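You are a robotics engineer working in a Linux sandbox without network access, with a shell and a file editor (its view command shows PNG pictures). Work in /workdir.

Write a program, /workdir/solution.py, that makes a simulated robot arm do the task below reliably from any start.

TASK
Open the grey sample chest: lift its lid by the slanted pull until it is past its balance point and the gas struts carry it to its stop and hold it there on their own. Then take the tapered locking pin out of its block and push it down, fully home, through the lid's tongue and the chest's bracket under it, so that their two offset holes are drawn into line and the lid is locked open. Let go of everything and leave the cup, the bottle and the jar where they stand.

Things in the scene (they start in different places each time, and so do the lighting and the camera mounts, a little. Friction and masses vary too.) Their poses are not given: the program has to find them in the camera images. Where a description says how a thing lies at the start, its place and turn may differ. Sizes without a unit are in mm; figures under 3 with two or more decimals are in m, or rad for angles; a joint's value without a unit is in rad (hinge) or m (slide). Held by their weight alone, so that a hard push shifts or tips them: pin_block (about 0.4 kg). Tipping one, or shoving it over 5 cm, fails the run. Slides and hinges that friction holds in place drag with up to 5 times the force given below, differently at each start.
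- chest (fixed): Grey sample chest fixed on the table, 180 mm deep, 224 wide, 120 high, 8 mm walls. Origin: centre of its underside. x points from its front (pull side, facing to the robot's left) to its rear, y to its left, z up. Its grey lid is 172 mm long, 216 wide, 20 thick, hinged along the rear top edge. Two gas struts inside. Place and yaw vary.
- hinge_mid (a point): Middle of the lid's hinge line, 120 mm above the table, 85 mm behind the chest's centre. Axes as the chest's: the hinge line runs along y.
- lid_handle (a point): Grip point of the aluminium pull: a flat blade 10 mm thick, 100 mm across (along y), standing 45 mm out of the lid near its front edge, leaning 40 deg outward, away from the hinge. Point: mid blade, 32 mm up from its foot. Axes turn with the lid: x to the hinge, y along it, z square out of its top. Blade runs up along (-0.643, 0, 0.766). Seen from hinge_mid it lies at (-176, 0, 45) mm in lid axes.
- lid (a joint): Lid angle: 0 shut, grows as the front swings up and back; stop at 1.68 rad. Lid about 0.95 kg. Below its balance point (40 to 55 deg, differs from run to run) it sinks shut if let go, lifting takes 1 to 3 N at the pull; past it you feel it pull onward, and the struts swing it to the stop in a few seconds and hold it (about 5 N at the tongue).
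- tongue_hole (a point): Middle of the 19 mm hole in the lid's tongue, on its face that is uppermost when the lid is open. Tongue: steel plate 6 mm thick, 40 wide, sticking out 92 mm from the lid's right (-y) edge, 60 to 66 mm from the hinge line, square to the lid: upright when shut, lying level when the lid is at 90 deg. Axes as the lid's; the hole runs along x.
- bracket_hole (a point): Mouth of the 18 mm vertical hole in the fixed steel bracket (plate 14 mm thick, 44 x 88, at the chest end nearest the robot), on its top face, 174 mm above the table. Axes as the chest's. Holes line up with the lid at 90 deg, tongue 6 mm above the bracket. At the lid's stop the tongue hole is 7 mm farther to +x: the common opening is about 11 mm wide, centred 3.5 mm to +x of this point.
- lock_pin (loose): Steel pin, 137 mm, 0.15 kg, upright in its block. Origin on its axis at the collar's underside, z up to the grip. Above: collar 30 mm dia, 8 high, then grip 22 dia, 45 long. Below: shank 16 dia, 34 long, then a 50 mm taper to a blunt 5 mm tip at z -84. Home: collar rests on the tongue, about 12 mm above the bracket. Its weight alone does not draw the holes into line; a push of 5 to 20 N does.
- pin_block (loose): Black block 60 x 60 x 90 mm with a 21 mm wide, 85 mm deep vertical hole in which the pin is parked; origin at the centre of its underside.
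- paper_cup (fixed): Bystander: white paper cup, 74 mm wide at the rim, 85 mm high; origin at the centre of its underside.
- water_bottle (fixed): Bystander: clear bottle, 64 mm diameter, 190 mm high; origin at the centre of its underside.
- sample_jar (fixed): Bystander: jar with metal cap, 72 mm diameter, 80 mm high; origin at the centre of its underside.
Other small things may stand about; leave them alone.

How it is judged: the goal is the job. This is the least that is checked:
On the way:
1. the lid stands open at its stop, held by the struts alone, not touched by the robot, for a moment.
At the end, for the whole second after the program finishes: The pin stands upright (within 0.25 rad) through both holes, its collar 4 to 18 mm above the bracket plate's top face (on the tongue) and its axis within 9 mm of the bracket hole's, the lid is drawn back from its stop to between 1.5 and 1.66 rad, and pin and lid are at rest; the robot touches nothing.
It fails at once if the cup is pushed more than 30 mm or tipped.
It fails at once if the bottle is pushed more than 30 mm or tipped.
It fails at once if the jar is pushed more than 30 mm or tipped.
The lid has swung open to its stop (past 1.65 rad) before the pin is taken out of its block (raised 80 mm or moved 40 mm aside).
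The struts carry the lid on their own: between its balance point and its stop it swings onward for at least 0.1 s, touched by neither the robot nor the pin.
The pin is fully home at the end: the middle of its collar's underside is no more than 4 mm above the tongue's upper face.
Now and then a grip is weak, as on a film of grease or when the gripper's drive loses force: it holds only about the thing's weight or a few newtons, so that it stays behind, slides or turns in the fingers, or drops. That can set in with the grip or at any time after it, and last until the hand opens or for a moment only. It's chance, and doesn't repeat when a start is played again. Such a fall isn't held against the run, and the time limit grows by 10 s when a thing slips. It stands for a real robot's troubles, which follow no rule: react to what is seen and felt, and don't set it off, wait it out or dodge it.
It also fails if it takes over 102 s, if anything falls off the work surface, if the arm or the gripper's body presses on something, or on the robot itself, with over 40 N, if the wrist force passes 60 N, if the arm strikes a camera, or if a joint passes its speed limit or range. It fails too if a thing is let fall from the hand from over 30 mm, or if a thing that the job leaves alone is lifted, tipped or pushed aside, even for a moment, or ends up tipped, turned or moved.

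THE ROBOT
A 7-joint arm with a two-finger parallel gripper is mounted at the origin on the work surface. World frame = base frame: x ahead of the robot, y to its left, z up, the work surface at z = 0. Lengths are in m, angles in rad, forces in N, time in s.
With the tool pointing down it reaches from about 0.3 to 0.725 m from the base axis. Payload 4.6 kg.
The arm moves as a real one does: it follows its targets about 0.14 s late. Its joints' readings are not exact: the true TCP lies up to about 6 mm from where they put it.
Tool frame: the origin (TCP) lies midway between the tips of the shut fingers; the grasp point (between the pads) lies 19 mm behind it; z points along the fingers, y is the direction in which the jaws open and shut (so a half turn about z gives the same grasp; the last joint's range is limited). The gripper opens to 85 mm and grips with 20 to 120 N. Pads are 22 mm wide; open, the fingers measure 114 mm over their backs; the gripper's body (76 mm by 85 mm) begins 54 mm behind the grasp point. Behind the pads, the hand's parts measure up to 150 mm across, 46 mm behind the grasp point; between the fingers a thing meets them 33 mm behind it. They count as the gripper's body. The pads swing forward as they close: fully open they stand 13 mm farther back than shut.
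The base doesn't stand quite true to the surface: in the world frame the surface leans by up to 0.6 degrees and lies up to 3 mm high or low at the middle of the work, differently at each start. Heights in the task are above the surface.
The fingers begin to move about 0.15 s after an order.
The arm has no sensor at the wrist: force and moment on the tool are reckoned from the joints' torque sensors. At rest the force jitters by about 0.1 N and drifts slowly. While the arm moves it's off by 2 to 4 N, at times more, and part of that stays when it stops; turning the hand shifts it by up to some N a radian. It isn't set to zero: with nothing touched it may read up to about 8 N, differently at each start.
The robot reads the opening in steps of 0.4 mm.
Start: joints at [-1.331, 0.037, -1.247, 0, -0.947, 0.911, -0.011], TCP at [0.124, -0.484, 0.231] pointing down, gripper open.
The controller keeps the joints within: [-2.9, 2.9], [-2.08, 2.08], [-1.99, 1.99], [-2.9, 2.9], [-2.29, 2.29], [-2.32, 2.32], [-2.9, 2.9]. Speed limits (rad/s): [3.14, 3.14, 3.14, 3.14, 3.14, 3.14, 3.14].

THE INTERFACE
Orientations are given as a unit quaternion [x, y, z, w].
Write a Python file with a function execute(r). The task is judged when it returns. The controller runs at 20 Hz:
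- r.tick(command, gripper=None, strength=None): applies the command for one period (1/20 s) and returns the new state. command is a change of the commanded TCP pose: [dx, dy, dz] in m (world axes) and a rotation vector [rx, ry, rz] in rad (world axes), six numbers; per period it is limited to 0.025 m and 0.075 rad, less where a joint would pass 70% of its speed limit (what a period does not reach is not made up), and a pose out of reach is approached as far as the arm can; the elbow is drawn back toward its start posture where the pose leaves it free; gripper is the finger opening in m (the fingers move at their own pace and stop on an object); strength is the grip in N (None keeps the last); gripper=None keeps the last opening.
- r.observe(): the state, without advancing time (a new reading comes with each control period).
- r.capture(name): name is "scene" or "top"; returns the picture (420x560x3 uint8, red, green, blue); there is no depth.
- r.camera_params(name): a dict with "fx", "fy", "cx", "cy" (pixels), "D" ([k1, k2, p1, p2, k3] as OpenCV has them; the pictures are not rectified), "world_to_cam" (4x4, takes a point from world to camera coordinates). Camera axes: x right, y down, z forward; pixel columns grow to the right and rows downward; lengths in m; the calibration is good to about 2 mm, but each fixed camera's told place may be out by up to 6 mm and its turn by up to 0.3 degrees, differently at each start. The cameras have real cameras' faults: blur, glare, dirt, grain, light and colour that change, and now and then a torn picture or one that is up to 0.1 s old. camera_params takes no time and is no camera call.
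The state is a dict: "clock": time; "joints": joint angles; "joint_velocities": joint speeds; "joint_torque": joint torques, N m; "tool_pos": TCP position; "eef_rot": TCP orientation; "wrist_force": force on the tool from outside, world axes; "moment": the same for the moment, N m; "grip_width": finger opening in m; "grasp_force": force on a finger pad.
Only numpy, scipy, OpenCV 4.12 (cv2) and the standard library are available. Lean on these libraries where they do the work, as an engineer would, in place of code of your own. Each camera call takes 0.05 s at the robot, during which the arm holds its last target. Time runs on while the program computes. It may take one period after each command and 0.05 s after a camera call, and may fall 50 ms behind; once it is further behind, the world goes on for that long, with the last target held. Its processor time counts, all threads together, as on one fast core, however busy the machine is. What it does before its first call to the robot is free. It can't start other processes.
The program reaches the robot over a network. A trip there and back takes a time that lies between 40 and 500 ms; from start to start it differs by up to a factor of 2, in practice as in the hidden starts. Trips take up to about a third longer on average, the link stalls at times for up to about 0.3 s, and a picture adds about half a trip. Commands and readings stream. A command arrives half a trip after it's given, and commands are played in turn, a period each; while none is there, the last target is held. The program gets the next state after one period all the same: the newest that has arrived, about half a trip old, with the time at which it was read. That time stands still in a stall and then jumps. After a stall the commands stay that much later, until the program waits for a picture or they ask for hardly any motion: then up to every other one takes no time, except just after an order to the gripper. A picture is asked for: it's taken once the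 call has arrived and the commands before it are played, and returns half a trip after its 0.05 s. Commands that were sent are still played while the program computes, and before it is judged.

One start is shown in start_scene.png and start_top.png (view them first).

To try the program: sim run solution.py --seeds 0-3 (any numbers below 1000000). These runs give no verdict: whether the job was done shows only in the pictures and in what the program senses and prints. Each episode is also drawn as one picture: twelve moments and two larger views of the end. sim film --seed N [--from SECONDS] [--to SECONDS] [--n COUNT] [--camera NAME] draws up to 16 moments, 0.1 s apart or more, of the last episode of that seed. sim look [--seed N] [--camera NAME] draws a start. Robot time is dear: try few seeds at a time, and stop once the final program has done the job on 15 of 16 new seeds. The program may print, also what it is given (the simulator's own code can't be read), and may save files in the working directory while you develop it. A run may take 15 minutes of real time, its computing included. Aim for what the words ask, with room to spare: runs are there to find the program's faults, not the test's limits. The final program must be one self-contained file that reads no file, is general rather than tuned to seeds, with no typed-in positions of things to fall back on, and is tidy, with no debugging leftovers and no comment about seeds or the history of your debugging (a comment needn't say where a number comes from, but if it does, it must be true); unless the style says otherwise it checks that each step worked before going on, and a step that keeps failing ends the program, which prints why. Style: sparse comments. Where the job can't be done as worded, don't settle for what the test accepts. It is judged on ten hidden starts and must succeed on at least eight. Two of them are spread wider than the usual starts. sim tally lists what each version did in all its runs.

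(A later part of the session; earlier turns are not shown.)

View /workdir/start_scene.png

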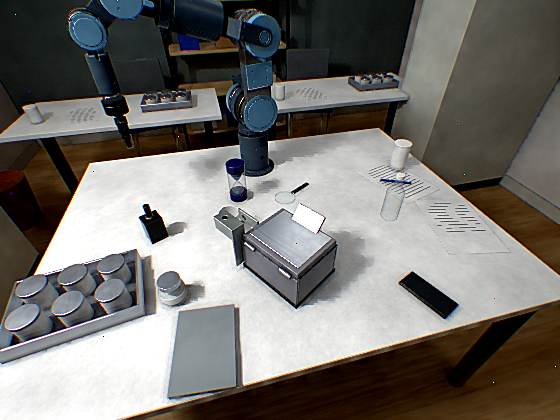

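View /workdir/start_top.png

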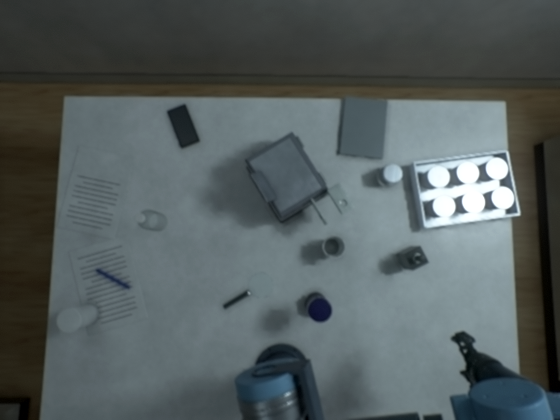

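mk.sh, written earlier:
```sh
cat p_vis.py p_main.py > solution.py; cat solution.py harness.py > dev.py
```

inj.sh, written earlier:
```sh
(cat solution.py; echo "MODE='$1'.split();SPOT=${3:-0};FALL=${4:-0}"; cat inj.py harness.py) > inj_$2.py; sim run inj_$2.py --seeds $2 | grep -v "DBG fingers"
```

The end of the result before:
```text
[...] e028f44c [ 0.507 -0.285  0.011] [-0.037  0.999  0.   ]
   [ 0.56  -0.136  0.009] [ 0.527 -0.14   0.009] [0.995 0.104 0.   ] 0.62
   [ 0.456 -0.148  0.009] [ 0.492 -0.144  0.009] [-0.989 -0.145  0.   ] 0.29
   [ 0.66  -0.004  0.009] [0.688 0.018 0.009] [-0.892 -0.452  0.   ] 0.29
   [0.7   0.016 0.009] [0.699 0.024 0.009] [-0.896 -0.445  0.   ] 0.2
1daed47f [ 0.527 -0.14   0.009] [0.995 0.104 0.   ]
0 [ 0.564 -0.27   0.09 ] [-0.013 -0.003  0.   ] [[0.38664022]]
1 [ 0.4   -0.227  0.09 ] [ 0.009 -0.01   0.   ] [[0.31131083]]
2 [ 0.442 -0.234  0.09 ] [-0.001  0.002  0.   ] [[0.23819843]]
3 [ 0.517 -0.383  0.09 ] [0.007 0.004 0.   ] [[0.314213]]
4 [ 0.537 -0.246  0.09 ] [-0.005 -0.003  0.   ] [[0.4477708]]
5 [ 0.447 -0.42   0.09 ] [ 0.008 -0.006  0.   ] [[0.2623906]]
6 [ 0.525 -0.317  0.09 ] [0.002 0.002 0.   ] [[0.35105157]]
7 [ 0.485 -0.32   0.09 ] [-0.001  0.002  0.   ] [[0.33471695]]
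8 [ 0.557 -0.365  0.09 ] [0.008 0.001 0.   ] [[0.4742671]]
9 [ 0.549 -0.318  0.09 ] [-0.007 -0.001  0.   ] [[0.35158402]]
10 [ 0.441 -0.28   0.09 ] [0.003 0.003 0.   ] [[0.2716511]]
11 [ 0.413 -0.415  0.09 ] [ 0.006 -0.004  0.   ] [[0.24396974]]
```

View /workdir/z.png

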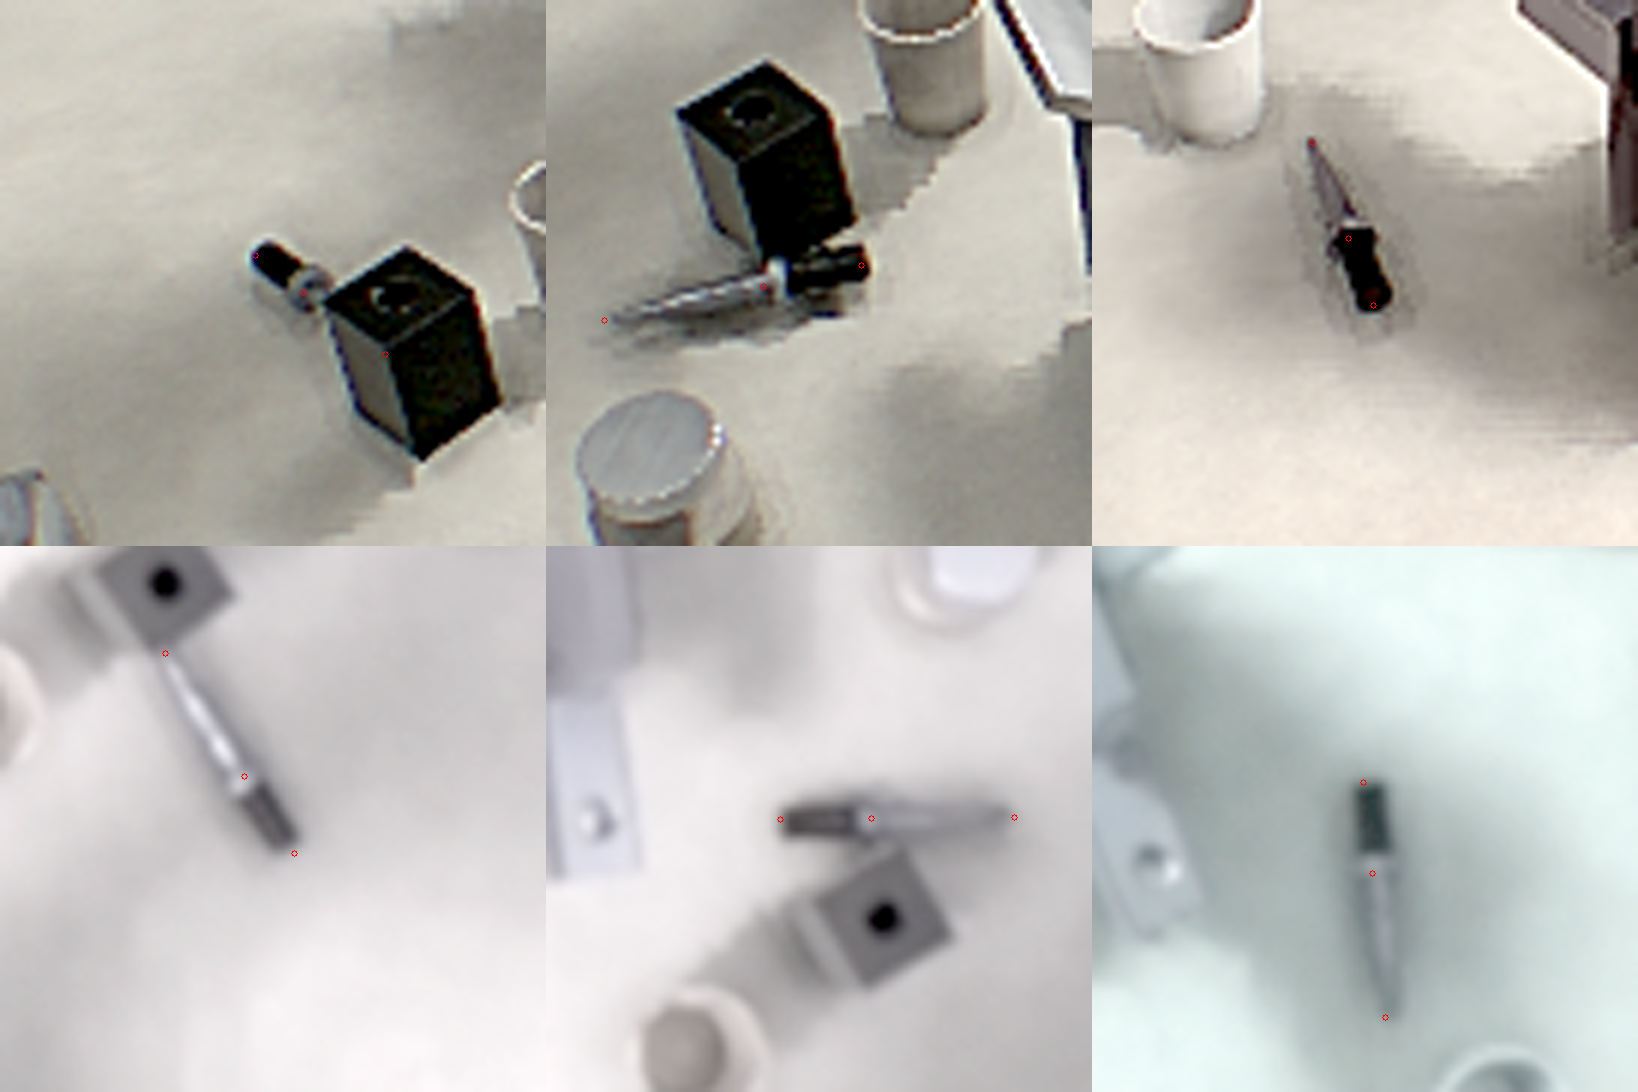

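```bash
cd /workdir; sed -i 's/None, 0.38$/None, 0.43/; s/\[0\] < 0.8$/[0] < 0.75/' p_main.py; sh mk.sh; sh inj.sh table 10 "(.36,-.36)" "(.7,-.7,0)"; awk 'length>120' solution.py; cat solution.py | sed -n '1,50p;270,420p'
```

```bash
cd /workdir; sed -n '420,800p' solution.py
```

```text
seed 10: ran (94.38 s, 1.94 s of it while the program computed)
  peaks (forces smoothed over 0.04 s; joint_speed as a share of its limit): {'wrist_N': 38.56, 'joint_speed': 0.5}
  printed:
    KEY e028f44c
     25.8 s  lid at rest at 1.69 rad
    INJECT table
     40.9 s  the pin is not in the fingers
     47.2 s  the pin lies on the table
     92.7 s  pin -2.3 mm from home, lid drawn back 0.03 rad
     92.7 s  the lid is locked open
    GRIP 18.2s:22N/9.6 23.1s:0N/11.1 32.5s:78N/20.3 39.9s:0N/29.9 57.7s:6N/50.2 57.9s:16N/50.2 58.1s:0N/50.2 59.4s:98N/18.8 90.0s:0N/23.6
seed 10 drawn, picture: /workdir/pics/film_32_10.png
1 run
    far, near = ([part("back", (-7, 7), (28, 38), (-60, -9), side), part("pad", (-10, 10), (26, 31.5), (-60, -4.2), side)]
            if np.linalg.norm(self.pose.p - self.target.p) < 0.8 * MM and np.abs(self.state["joint_velocities"]).max() < 0.01:
        dark = np.min([ndimage.map_coordinates(darkening(image, before), camera.project(places + offset).T[::-1], order=1)
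            if 0.38 < wrist_distance(hand) < WRIST_REACH and all(self.clears_chest(hand.moved(z * Z)) for z in (0, 0.11)):
"""Open the sample chest by its pull and lock the lid open with the tapered pin."""
import collections
import itertools

import cv2
import numpy as np
from scipy import ndimage
from scipy.spatial.transform import Rotation

MM = 1e-3
TICK = 0.05
X, Y, Z = np.eye(3)
CAMERAS = ("scene", "top")
SCENE, TOP = 0, 1

# Chest frame.
HINGE = np.array([85, 0, 120]) * MM
BRACKET_HOLE = np.array([95, -171.5, 174]) * MM
# Lid frame, from the hinge.
PULL_FOOT = np.array([-155.4, 0, 20.5]) * MM
PULL_LEAN = np.radians(40)
LID_STOP = 1.68
BLOCK_TOP = 90 * MM
PIN_TIP = 84 * MM
PIN_TOP = 53 * MM
GRIP_MIDDLE = 30 * MM
COLLAR_RADIUS = 15 * MM
TONGUE_RISE = 12 * MM

SHOULDER = 0.295 * Z
HAND_LENGTH = 0.368
WRIST_REACH = 0.77
# Hand pointing down with its jaws along x of the frame this is applied to.
DOWN = np.array([[0, 1, 0], [1, 0, 0], [0, 0, -1.0]])
OPENING = 50 * MM
PIN_HOLD = 14 * MM
PULL_HOLD = 25 * MM
PIN_GRIP = 21 * MM
PULL_GRIP = 10 * MM
LEAD = 2.6 * MM
PUSH = 22.0
HOME_TOLERANCE = 7 * MM
LEAST_DRAW = 0.015


class Failure(Exception):
    pass


def rot(vector):
        weighted = basis.T * self.weight
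        shade = np.linalg.solve(weighted @ basis + 0.02 * np.eye(n + 1, dtype=np.float32), weighted @ self.seen)
        return (self.seen - basis @ shade) * self.mask

    def cost(self, pose):
        return float(np.mean(self.residual(pose) ** 2))

    def fit(self, pose):
        """Share of the picture's detail that the model explains and the background does not."""
        without = self.cost(pose.moved(0.3 * self.camera.across(pose.p)[0]))
        return 1 - self.cost(pose) / (without + 1e-9)

    def refine(self, pose, freedoms, rounds=12):
        """Robust Gauss-Newton; each freedom is a small step (shift, turn)."""
        for _ in range(rounds):
            error = self.residual(pose)
            self.weight = self.mask / (1 + (error / (2.5 * error.std() + 1e-6)) ** 2)
            J = np.array([self.residual(pose.moved(*d)) - self.residual(pose.moved(*-d)) for d in freedoms]) / 2
            step = -np.linalg.lstsq(J * self.weight @ J.T, J * self.weight @ error, rcond=1e-4)[0]
            pose = pose.moved(*np.tensordot(np.clip(1.5 * step, -2, 2), freedoms, 1))
            if np.abs(step).max() < 0.04:
                break
        self.weight = self.mask
        return pose


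def freedoms(shifts=(), turns=(), angle=0.012):
    return np.array([(1.5 * MM * s, 0 * s) for s in shifts] + [(0 * t, angle * t) for t in turns])


def grid(xs, ys, z, step):
    return np.stack(np.meshgrid(np.arange(*xs, step), np.arange(*ys, step), [z]), -1).reshape(-1, 3)


def find_standing(cameras, images, model, places, yaws, turn_step, least):
    """Pose of a thing that stands on the table as each camera sees it, or None."""
    fields = [edge_directions(image) for image in images]

    def search(views, places, yaws, middle):
        scores = [sum(edge_score(cameras[v], fields[v], model, Pose(middle, rot(yaw * Z)), places) for v in views)
                  for yaw in yaws]
        i, j = np.unravel_index(np.argmax(scores), np.shape(scores))
        return places[j], yaws[i], scores[i][j] / len(views)

    place, yaw, score = search((SCENE, TOP), places, yaws, places.mean(0))
    if score < least:
        return None
    poses = []
    for view, camera in enumerate(cameras):
        near = place + grid((-0.018, 0.019), (-0.018, 0.019), 0, 0.003)
        p, a, _ = search((view,), near, yaw + (yaws[1] - yaws[0]) * np.linspace(-1, 1, 7), place)
        pose = Pose(p, rot(a * Z))
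        poses.append(Match(camera, images[view], model, pose).refine(pose, freedoms((X, Y), (Z,), turn_step)))
    return poses


def triangulate(cameras, points):
    """The point nearest to each camera's line of sight through its own estimate."""
    across = [camera.across(point) for camera, point in zip(cameras, points)]
    return np.linalg.lstsq(np.vstack(across), np.concatenate([a @ p for a, p in zip(across, points)]), rcond=None)[0]


def slide_to_fit(match, pose, reach):
    """Shifts a model across the line of sight until it fits the picture."""
    across = match.camera.across(pose.p)
    shifts = grid((-reach, reach + MM), (-reach, reach + MM), 0, 3 * MM)[:, :2] @ across
    return match.refine(min((pose.moved(s) for s in shifts), key=match.cost), freedoms(across))


def upright_along(point, axis, x_hint):
    y = unit(np.cross(axis, x_hint))
    return Pose(point, np.c_[np.cross(y, unit(axis)), y, unit(axis)])


def darkening(image, before):
    """Strength of small dark patches that are new in the picture."""
    change = np.log(before / image)
    return cv2.GaussianBlur(change, (0, 0), 2.0) - cv2.GaussianBlur(change, (0, 0), 7.0)


# ---------------------------------------------------------------- motion

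def wrist(pose):
    return pose(-HAND_LENGTH * Z) - SHOULDER


def wrist_distance(pose):
    return np.linalg.norm(wrist(pose))


def within_reach(pose):
    """The pose, drawn toward the base as far as the arm needs."""
    while wrist_distance(pose) > WRIST_REACH:
        pose = pose.moved(-5 * MM * unit(pose.p * [1, 1, 0]))
    return pose


def at_height(pose, z):
    return within_reach(Pose([*pose.p[:2], z], pose.R))


def eased(duration):
    steps = int(np.ceil(max(duration, 0.2) / TICK))
    return (1 - np.cos(np.pi * np.arange(1, steps + 1) / steps)) / 2


class Arm:
    def __init__(self, robot):
        self.robot = robot
        self.state = robot.observe()
        self.target = self.pose
        self.trail = collections.deque([self.target.p], maxlen=40)
        self.bias = self.state["wrist_force"]
        self.home = self.target
        self.pad_force = 0.0

    @property
    def pose(self):
        return Pose(self.state["tool_pos"], Rotation.from_quat(self.state["eef_rot"]).as_matrix())

    @property
    def force(self):
        return self.state["wrist_force"] - self.bias

    @property
    def width(self):
        return self.state["grip_width"]

    def say(self, text):
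        print(f"{self.state['clock']:5.1f} s  {text}")

    def step(self, target=None, opening=None, strength=None):
        target = target or self.target
        if opening is not None:
            self.pad_force = 0.0
        elif self.state["grasp_force"] < 0.6 * self.pad_force:
            self.say("the grip has weakened; squeezing harder")
            strength, self.pad_force = 120, 0.0
        command = np.r_[target.p - self.target.p, rotvec(target.R @ self.target.R.T)]
        self.state = self.robot.tick(command, opening, strength)
        self.target = target
        self.trail.append(target.p)
        if np.linalg.norm(np.array(self.trail) - self.state["tool_pos"], axis=1).min() > 0.03:
            raise Failure("the arm does not follow its path")

    def wait(self, duration):
        for _ in range(round(duration / TICK)):
            self.step()

    def move(self, goal, speed=0.4, limit=np.inf):
        """Straight move; stops early, returning False, if the force passes the limit."""
```

```text
        """Straight move; stops early, returning False, if the force passes the limit."""
        start = self.target
        shift, turn = goal.p - start.p, rotvec(goal.R @ start.R.T)
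        wrists = np.array([wrist(start.moved(s * shift, s * turn)) for s in np.linspace(0, 1, 11)])
        swing = 10 * np.abs(np.diff(np.unwrap(np.arctan2(wrists[:, 1], wrists[:, 0])))).max()
        for share in eased(np.pi / 2 * max(np.linalg.norm(shift) / speed, np.linalg.norm(turn) / 1.1, swing / 1.05)):
            self.step(start.moved(share * shift, share * turn))
            if np.linalg.norm(self.force) > limit:
                self.back_off()
                return False
        return True

    def back_off(self):
        """Takes the target back to where the arm was last read to be."""
        self.step(self.target.moved(np.clip(self.pose.p - self.target.p, -0.014, 0.014)))

    def settle(self):
        for _ in range(40):
            self.step()
            if np.linalg.norm(self.pose.p - self.target.p) < 0.8 * MM and np.abs(self.state["joint_velocities"]).max() < 0.01:
                return True
        return False

    def reach(self, goal, speed=0.4):
        """Moves through free space, comes to rest there and zeroes the force."""
        for _ in range(2):
            self.move(goal, speed)
            if self.settle():
                self.bias = self.state["wrist_force"]
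                return
            self.target = self.pose
        raise Failure("the arm cannot get to a pose it needs")

    def fingers(self, opening, strength=None):
        """Orders an opening and waits until the fingers have stopped."""
        before = self.width
        self.step(None, opening, strength)
        widths = []
        for _ in range(40):
            clock = self.state["clock"]
            self.step()
            if self.state["clock"] > clock:
                widths.append(self.width)
            started = abs(self.width - before) > MM or len(widths) > 12
            if abs(self.width - opening) < MM or started and len(widths) > 3 and np.ptp(widths[-3:]) < 0.3 * MM:
                return

    def grasp(self, thickness, strength, watch=False):
        """Closes gently on a thing; True if it is between the fingers. A watched grip is tightened if it weakens."""
        for opening in np.arange(thickness + 16 * MM, thickness, -2 * MM):
            self.step(None, opening, strength)
        self.wait(0.1)
        self.fingers(0.0)
        self.wait(0.2)
        self.pad_force = strength if watch else 0.0
        return self.holds(thickness)

    def holds(self, thickness):
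        return abs(self.width - thickness) < 5 * MM

    def press(self, bottom, force, sideways=np.zeros(3), yielding=False, holding=None):
        """Lowers the hand to a height; False if it is stopped or loses what it holds first.

        The target never leads the measured height by more than LEAD, which bounds the
        force of a sudden contact however late the readings come.
        """
        drop = self.target.p[2] - bottom
        heights = collections.deque([np.inf], maxlen=30)
        while heights[0] - self.pose.p[2] > 0.3 * MM:
            heights.append(self.pose.p[2])
            if self.force[2] > force or holding and not self.holds(holding):
                break
            if self.pose.p[2] < bottom + LEAD:
                return True
            fall = np.clip(self.target.p[2] - self.pose.p[2] + LEAD, 0, LEAD / 6)
            shift = fall * (sideways / drop - Z)
            side = self.force * [1, 1, 0]
            if yielding and np.linalg.norm(side) > 10:
                shift += unit(side) * min(np.linalg.norm(side) - 10, 20) * 0.01 * MM
            self.step(self.target.moved(shift))
        self.step(self.target.moved((self.pose.p[2] - self.target.p[2]) * Z))
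        return False


class HoleSearch:
    """Keeps track of where the two holes' common opening can be after each miss."""

    def __init__(self):
        self.errors = grid((-15, 16), (-15, 16), 0, 1.0)
        self.belief = np.exp(-np.sum(self.errors ** 2, 1) / (2 * 4.0 ** 2))
        self.aim = np.array([3.5, 0, 0])

    def passes(self, aim):
        tip = aim + self.errors
        return np.linalg.norm(tip - 7 * X, axis=1) < 6.5, np.linalg.norm(tip, axis=1) < 6

    def missed(self, on_tongue):
        tongue, bracket = self.passes(self.aim)
        self.belief *= np.where(tongue & bracket, 0.03, np.where(tongue != on_tongue, 1.0, 0.2))
        self.aim = max(self.errors + 3.5 * X, key=lambda aim: self.belief @ np.logical_and(*self.passes(aim)))


# ---------------------------------------------------------------- the job

class Job:
    def __init__(self, robot):
        self.robot = robot
        self.arm = Arm(robot)
        self.cameras = [Camera(robot.camera_params(name), blur) for name, blur in zip(CAMERAS, (0.85, 1.25))]
        self.offsets = [np.zeros(3), np.zeros(3)]
        self.say = self.arm.say

    def look(self, view, count=3):
        image = grey([self.robot.capture(CAMERAS[view]) for _ in range(count)])
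        self.arm.step()
        return image

    def locate(self, seen, point=np.zeros(3), offsets=None):
        """Where the arm will find a point of a thing whose pose each camera has seen."""
        return triangulate(self.cameras, [pose(point) - offset for pose, offset in zip(seen, offsets or self.offsets)])

    def chest_near(self, point, offsets=None):
        R = Rotation.from_matrix([pose.R for pose in self.chest_seen]).mean().as_matrix()
        return Pose(self.locate(self.chest_seen, point, offsets) - R @ point, R)

    def find_parked_pin(self, images):
        places = grid((0.22, 0.8), (-0.65, 0.2), BLOCK_TOP, 0.006)
        shade = cv2.GaussianBlur(images[SCENE], (0, 0), 2) / cv2.GaussianBlur(images[SCENE], (0, 0), 25)
        dark = lookup(shade, self.cameras[SCENE].project(places - 0.03 * Z)[None])[0] < 0.75
        places = places[dark & (np.linalg.norm(places - self.chest_seen[TOP].p, axis=1) > 0.2)]
        return find_standing(self.cameras, images, PARKED_PIN, places, np.radians(np.arange(0, 90, 15)), 0.04, 0.22)

    def survey(self):
        for _ in range(3):
            self.empty = [self.look(SCENE), self.look(TOP)]
            self.chest_seen = find_standing(self.cameras, self.empty, chest_model(),
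                                            grid((0.38, 0.86), (-0.25, 0.45), 0, 0.012),
                                            np.radians(np.arange(-131, -14, 6)), 0.012, 0.3)
            self.pin_seen = self.chest_seen and self.find_parked_pin(self.empty)
            if self.pin_seen:
                return
        raise Failure("cannot find the " + ("pin in its block" if self.chest_seen else "chest"))

    def sight_fingers(self, view):
        """How far from the arm's own reading a camera sees the fingertips, or None."""
        image = self.look(view)
        hand = self.arm.pose
        expected = hand.moved(self.offsets[view])
        model = fingertips(np.copysign(1, hand.local(self.cameras[view].pose.p)[1]))
        match = Match(self.cameras[view], image, model, expected, 8, self.empty[view])
        match.ignore(HAND, expected)
        seen = slide_to_fit(match, expected, 6 * MM if self.offsets[view].any() else 15 * MM)
        match.ignore(HAND, seen)
        seen = match.refine(seen, freedoms(match.camera.across(seen.p)))
        return seen.p - hand.p if match.fit(seen) > 0.4 else None

    def calibrate(self):
        """Shows the fingertips to both cameras near the bracket, before a plain background."""
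        def clutter(point):
            pixels = [c.project(point) for c in self.cameras]
            patches = [cv2.getRectSubPix(image, (36, 36), tuple(at)) for image, at in zip(self.empty, pixels)]
            return sum(patch.std() / patch.mean() for patch in patches)

        hole = self.locate(self.chest_seen, BRACKET_HOLE)
        spots = hole * [1, 1, 0] + grid((-0.03, 0.16), (-0.22, -0.07), 0.26, 0.03)
        leaning = rot(-np.pi / 4 * Z) @ rot(0.8 * X) @ DOWN
        spots = sorted((spot for spot in spots if wrist_distance(Pose(spot, leaning)) > 0.43),
                       key=lambda spot: clutter(spot) + 0.3 * np.linalg.norm(spot - hole))
        self.arm.step(None, OPENING, 20)
        self.arm.move(at_height(self.arm.target, 0.28))
        for spot in spots[:9:3]:
            self.arm.reach(within_reach(Pose(spot, leaning)))
            offsets = [self.sight_fingers(view) for view in (SCENE, TOP)]
            if all(offset is not None for offset in offsets):
                self.offsets = offsets
                self.chest = self.chest_near(BRACKET_HOLE)
                self.down = self.chest.R @ DOWN
                return
        raise Failure("cannot see the fingertips to calibrate the cameras")

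    def local_offsets(self):
        offset = self.sight_fingers(SCENE)
        return self.offsets if offset is None else [offset, self.offsets[TOP]]

    def lid_angle(self, image):
        chest = self.chest_seen[SCENE]
        match = Match(self.cameras[SCENE], image, chest_model(0) + chest_model(0.8) + chest_model(LID_STOP), chest)

        def cost(angle):
            match.model = chest_model(angle)
            return match.cost(chest)

        rough = min(np.arange(0, 1.7, 0.04), key=cost)
        return max(0.0, min(rough + np.arange(-0.03, 0.031, 0.01), key=cost))

    def lift_lid(self, start):
        """Takes the pull at lid angle start, swings it past the balance point and lets go."""
        arm, end = self.arm, np.clip(start + 0.25, 1.15, 1.66)
        grip_point = pull_pose(start)(PULL_HOLD * Z)
        chest = self.chest_near(grip_point)

        def hand(angle, out):
            return chest * pull_pose(angle) * Pose([0, -20 * MM, out], rot(lean * X) @ DOWN)

        # Leaning the hand toward the base, about the jaws' axis, keeps the wrist within reach.
        for lean in np.arange(0.1, 0.71, 0.1):
            if max(wrist_distance(hand(a, 0.1)) for a in np.linspace(start, end + 0.06, 5)) < WRIST_REACH - 0.01:
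                break
        ready = hand(start, 0.09)
        clear = max(0.29, ready.p[2], arm.target.p[2])
        arm.move(at_height(ready, clear))
        arm.reach(ready)
        chest = self.chest_near(grip_point, self.local_offsets())
        # Closing a little above the shut lid's pull lifts it rather than pressing it down.
        first = start + 0.02
        held = arm.move(hand(first, PULL_HOLD), 0.08, 15) and arm.settle() and arm.grasp(PULL_GRIP, 20)
        angle, give = first, np.zeros(3)
        for share in eased(3.8 * (end - first)):
            held = held and arm.holds(PULL_GRIP) and np.linalg.norm(arm.force) < 35
            if not held:
                self.say("lost the pull")
                break
            strain = np.linalg.norm(arm.force)
            if strain > 10:
                give += unit(arm.force) * (strain - 10) * 0.01 * MM
            angle = first + share * (end - first)
            arm.step(hand(angle, PULL_HOLD).moved(give))
        arm.step(None, 70 * MM)
        arm.wait(0.2)
        arm.move(hand(angle + 0.06, 0.1), 0.15)
        arm.step(None, OPENING)

    def open_lid(self):
        angle = 0.0
        for _ in range(3):
            self.lift_lid(angle)
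            self.arm.move(at_height(self.arm.target, max(0.35, self.arm.target.p[2])))
            for _ in range(8):
                self.arm.wait(0.4)
                before, angle = angle, self.lid_angle(self.look(SCENE, 1))
                if abs(angle - before) < 0.015:
                    break
            self.say(f"lid at rest at {angle:.2f} rad")
            if angle > LID_STOP - 0.05:
                self.stop_angle = angle
                return
        raise Failure("the lid does not stay open at its stop")

    def find_loose_pin(self, images):
        """Pose of the pin if it lies on the table or leans in the holes, else None."""
        hole = self.chest(BRACKET_HOLE)
        table = grid((0.2, 0.8), (-0.6, 0.4), hole[2] - BRACKET_HOLE[2] + COLLAR_RADIUS, 4 * MM)
        table = table[np.any(np.abs(self.chest.local(table)[:, :2]) > [0.11, 0.13], axis=1)]
        raised = np.vstack([self.chest(BRACKET_HOLE + grid((-0.02, 0.06), (-0.03, 0.03), z, 4 * MM))
                            for z in np.arange(0.04, 0.105, 0.004)])
        places = np.vstack([table, raised])
        dark = np.min([ndimage.map_coordinates(darkening(image, before), camera.project(places + offset).T[::-1], order=1)
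                       for camera, offset, image, before in zip(self.cameras, self.offsets, images, self.empty)], 0)
        best, best_fit = None, 0.43
        for _ in range(4):
            middle = places[dark.argmax()]
            if dark.max() < 0.04:
                break
            dark[np.linalg.norm(places - middle, axis=1) < 0.04] = 0
            pin, fit = (self.fit_leaning_pin if middle[2] > hole[2] else self.fit_lying_pin)(images, middle)
            if fit > best_fit:
                best, best_fit = pin, fit
        return best

    def fit_leaning_pin(self, images, middle):
        def through_holes(point):
            axis = unit(point - self.chest(BRACKET_HOLE + 2 * MM * X))
            return upright_along(point - GRIP_MIDDLE * axis, axis, self.chest.R[:, 0])

        seen, fits = [], []
        for camera, offset, image in zip(self.cameras, self.offsets, images):
            pose = through_holes(middle).moved(offset)
            match = Match(camera, image, PIN_HEAD, pose, 3)
            seen.append(slide_to_fit(match, pose, 6 * MM))
            fits.append(match.fit(seen[-1]))
        return through_holes(self.locate(seen, GRIP_MIDDLE * Z)), np.mean(fits)

    def fit_lying_pin(self, images, middle):
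        """The pin lies level on its collar, so the top view alone fixes its pose."""
        camera, offset = self.cameras[TOP], self.offsets[TOP]
        model = [(corners - GRIP_MIDDLE * Z, normal, shade) for corners, normal, shade in PIN]
        turns = [upright_along(middle + offset, rot(a * Z) @ X, Z) for a in np.radians(np.arange(0, 360, 5))]
        match = Match(camera, images[TOP], model, Pose(middle + offset), 42, self.empty[TOP])
        pose = min(turns, key=match.cost)
        match = Match(camera, images[TOP], model, pose, 8, self.empty[TOP])
        pose = min((pose * Pose(s * Z) for s in np.arange(-12, 13, 3) * MM), key=match.cost)
        pose = match.refine(pose, freedoms((X, Y), (Z,), 0.03))
        return pose.moved(-offset) * Pose(-GRIP_MIDDLE * Z), match.fit(pose)

    def clears_chest(self, hand):
        """Whether the hand and the wrist behind it keep off the open chest and its bracket."""
        back = np.linspace(0.02, 0.4, 20)
        points = self.chest.local(hand(-back[:, None] * Z))
        solids = [([-0.09, -0.115, 0], [0.1, 0.115, 0.12]), ([0.08, -0.11, 0.1], [0.165, 0.11, 0.31]),
                  ([0.07, -0.2, 0.13], [0.125, -0.11, 0.19])]
        return all(np.all(np.linalg.norm(points - np.clip(points, low, high), axis=1) > np.minimum(back + 0.02, 0.075))
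                   for low, high in solids)

    def draw_pin(self, pin):
        """Grips a standing pin from above and draws it out; returns its pose in the tool frame, or None."""
        arm, grip = self.arm, Pose(PIN_HOLD * Z, DOWN).inverse()
        hand = pin * grip.inverse()
        arm.move(hand * Pose(-0.05 * Z), 0.15)
        held = arm.move(hand, 0.06, 12) and arm.settle() and arm.grasp(PIN_GRIP, 80, watch=True)
        if not held:
            arm.fingers(OPENING)
        arm.move(arm.target * Pose(-0.11 * Z), 0.12)
        arm.wait(0.3)
        return grip if held and arm.holds(PIN_GRIP) else None

    def take_parked_pin(self):
        ready = Pose(self.locate(self.pin_seen) + 0.095 * Z, self.down)
        self.arm.move(at_height(ready, max(0.3, self.arm.target.p[2] - 0.05)))
        self.arm.reach(ready)
        return self.draw_pin(Pose(self.locate(self.pin_seen, offsets=self.local_offsets()), self.chest.R))

    def take_leaning_pin(self, pin):
        ready = pin * Pose(0.09 * Z, DOWN)
        self.arm.move(at_height(ready, 0.35))
        self.arm.reach(ready)
        return self.draw_pin(pin)

    def take_lying_pin(self, pin):
        """Picks the pin up with the hand leaning over its grip, and turns it upright."""
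        arm, level = self.arm, pin * Pose(22 * MM * Z)
        # Of the two grasps half a turn apart, the one nearer the middle of the last joint's range.
        spin = max((rot(a * Z) @ DOWN for a in (-np.pi / 2, np.pi / 2)),
                   key=lambda R: level.R @ rot(np.pi / 2 * Y) @ R @ X @ (pin.p * [1, 1, 0]))
        for lean in np.radians([45, 35, 25, 15]):
            hand = level * Pose(R=rot((np.pi / 2 - lean) * Y) @ spin)
            if 0.38 < wrist_distance(hand) < WRIST_REACH and all(self.clears_chest(hand.moved(z * Z)) for z in (0, 0.11)):
                break
        else:
            raise Failure("the pin has fallen where the hand cannot get at it")
        vertical = Pose(hand.p, level.R @ rot(np.pi / 2 * Y) @ spin)
        arm.move(at_height(vertical, 0.3))
        arm.reach(hand.moved(0.11 * Z))
        if not (arm.move(hand.moved(0.03 * Z), 0.1, 12) and arm.move(hand.moved(4 * MM * Z), 0.04, 12)):
            raise Failure("something is in the way of the fallen pin")
        arm.settle()
        arm.press(hand.p[2] - 0.025, 8)
        # The open fingers' lower corners now touch the table; closing brings them forward.
        table = arm.pose.p[2] + 3.3 * MM * np.cos(lean) - 11 * MM * np.sin(lean)
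        arm.move(arm.target.moved(5 * MM * Z))
        arm.settle()
        held = arm.grasp(PIN_GRIP, 100, watch=True)
        grip = arm.pose.inverse() * Pose([*pin.p[:2], table + COLLAR_RADIUS], pin.R)
        grip.p[1] = 0
        if not held:
            arm.fingers(OPENING)
        arm.move(hand.moved(0.12 * Z), 0.15)
        arm.move(at_height(vertical, 0.35), 0.25)
        arm.move(Pose(arm.target.p, self.down))
        return grip if held and arm.holds(PIN_GRIP) else None

    def retake_pin(self):
        """Clears the cameras' view, looks where the pin has got to and takes it again."""
        arm = self.arm
        arm.fingers(OPENING)
        arm.move(at_height(arm.target, max(0.33, arm.target.p[2])))
        arm.move(Pose(arm.target.p, self.down))
        arm.move(at_height(arm.home, 0.3), 0.45)
        arm.settle()
        images = [self.look(SCENE), self.look(TOP)]
        pin = self.find_loose_pin(images)
        if pin:
            lying = pin.R[2, 2] < 0.5
            self.say("the pin " + ("lies on the table" if lying else "leans in the holes"))
            return self.take_lying_pin(pin) if lying else self.take_leaning_pin(pin)
        self.pin_seen = self.find_parked_pin(images)
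        if not self.pin_seen:
            raise Failure("the pin is lost")
        self.say("trying the block again")
        return self.take_parked_pin()

    def insert_pin(self, grip):
```

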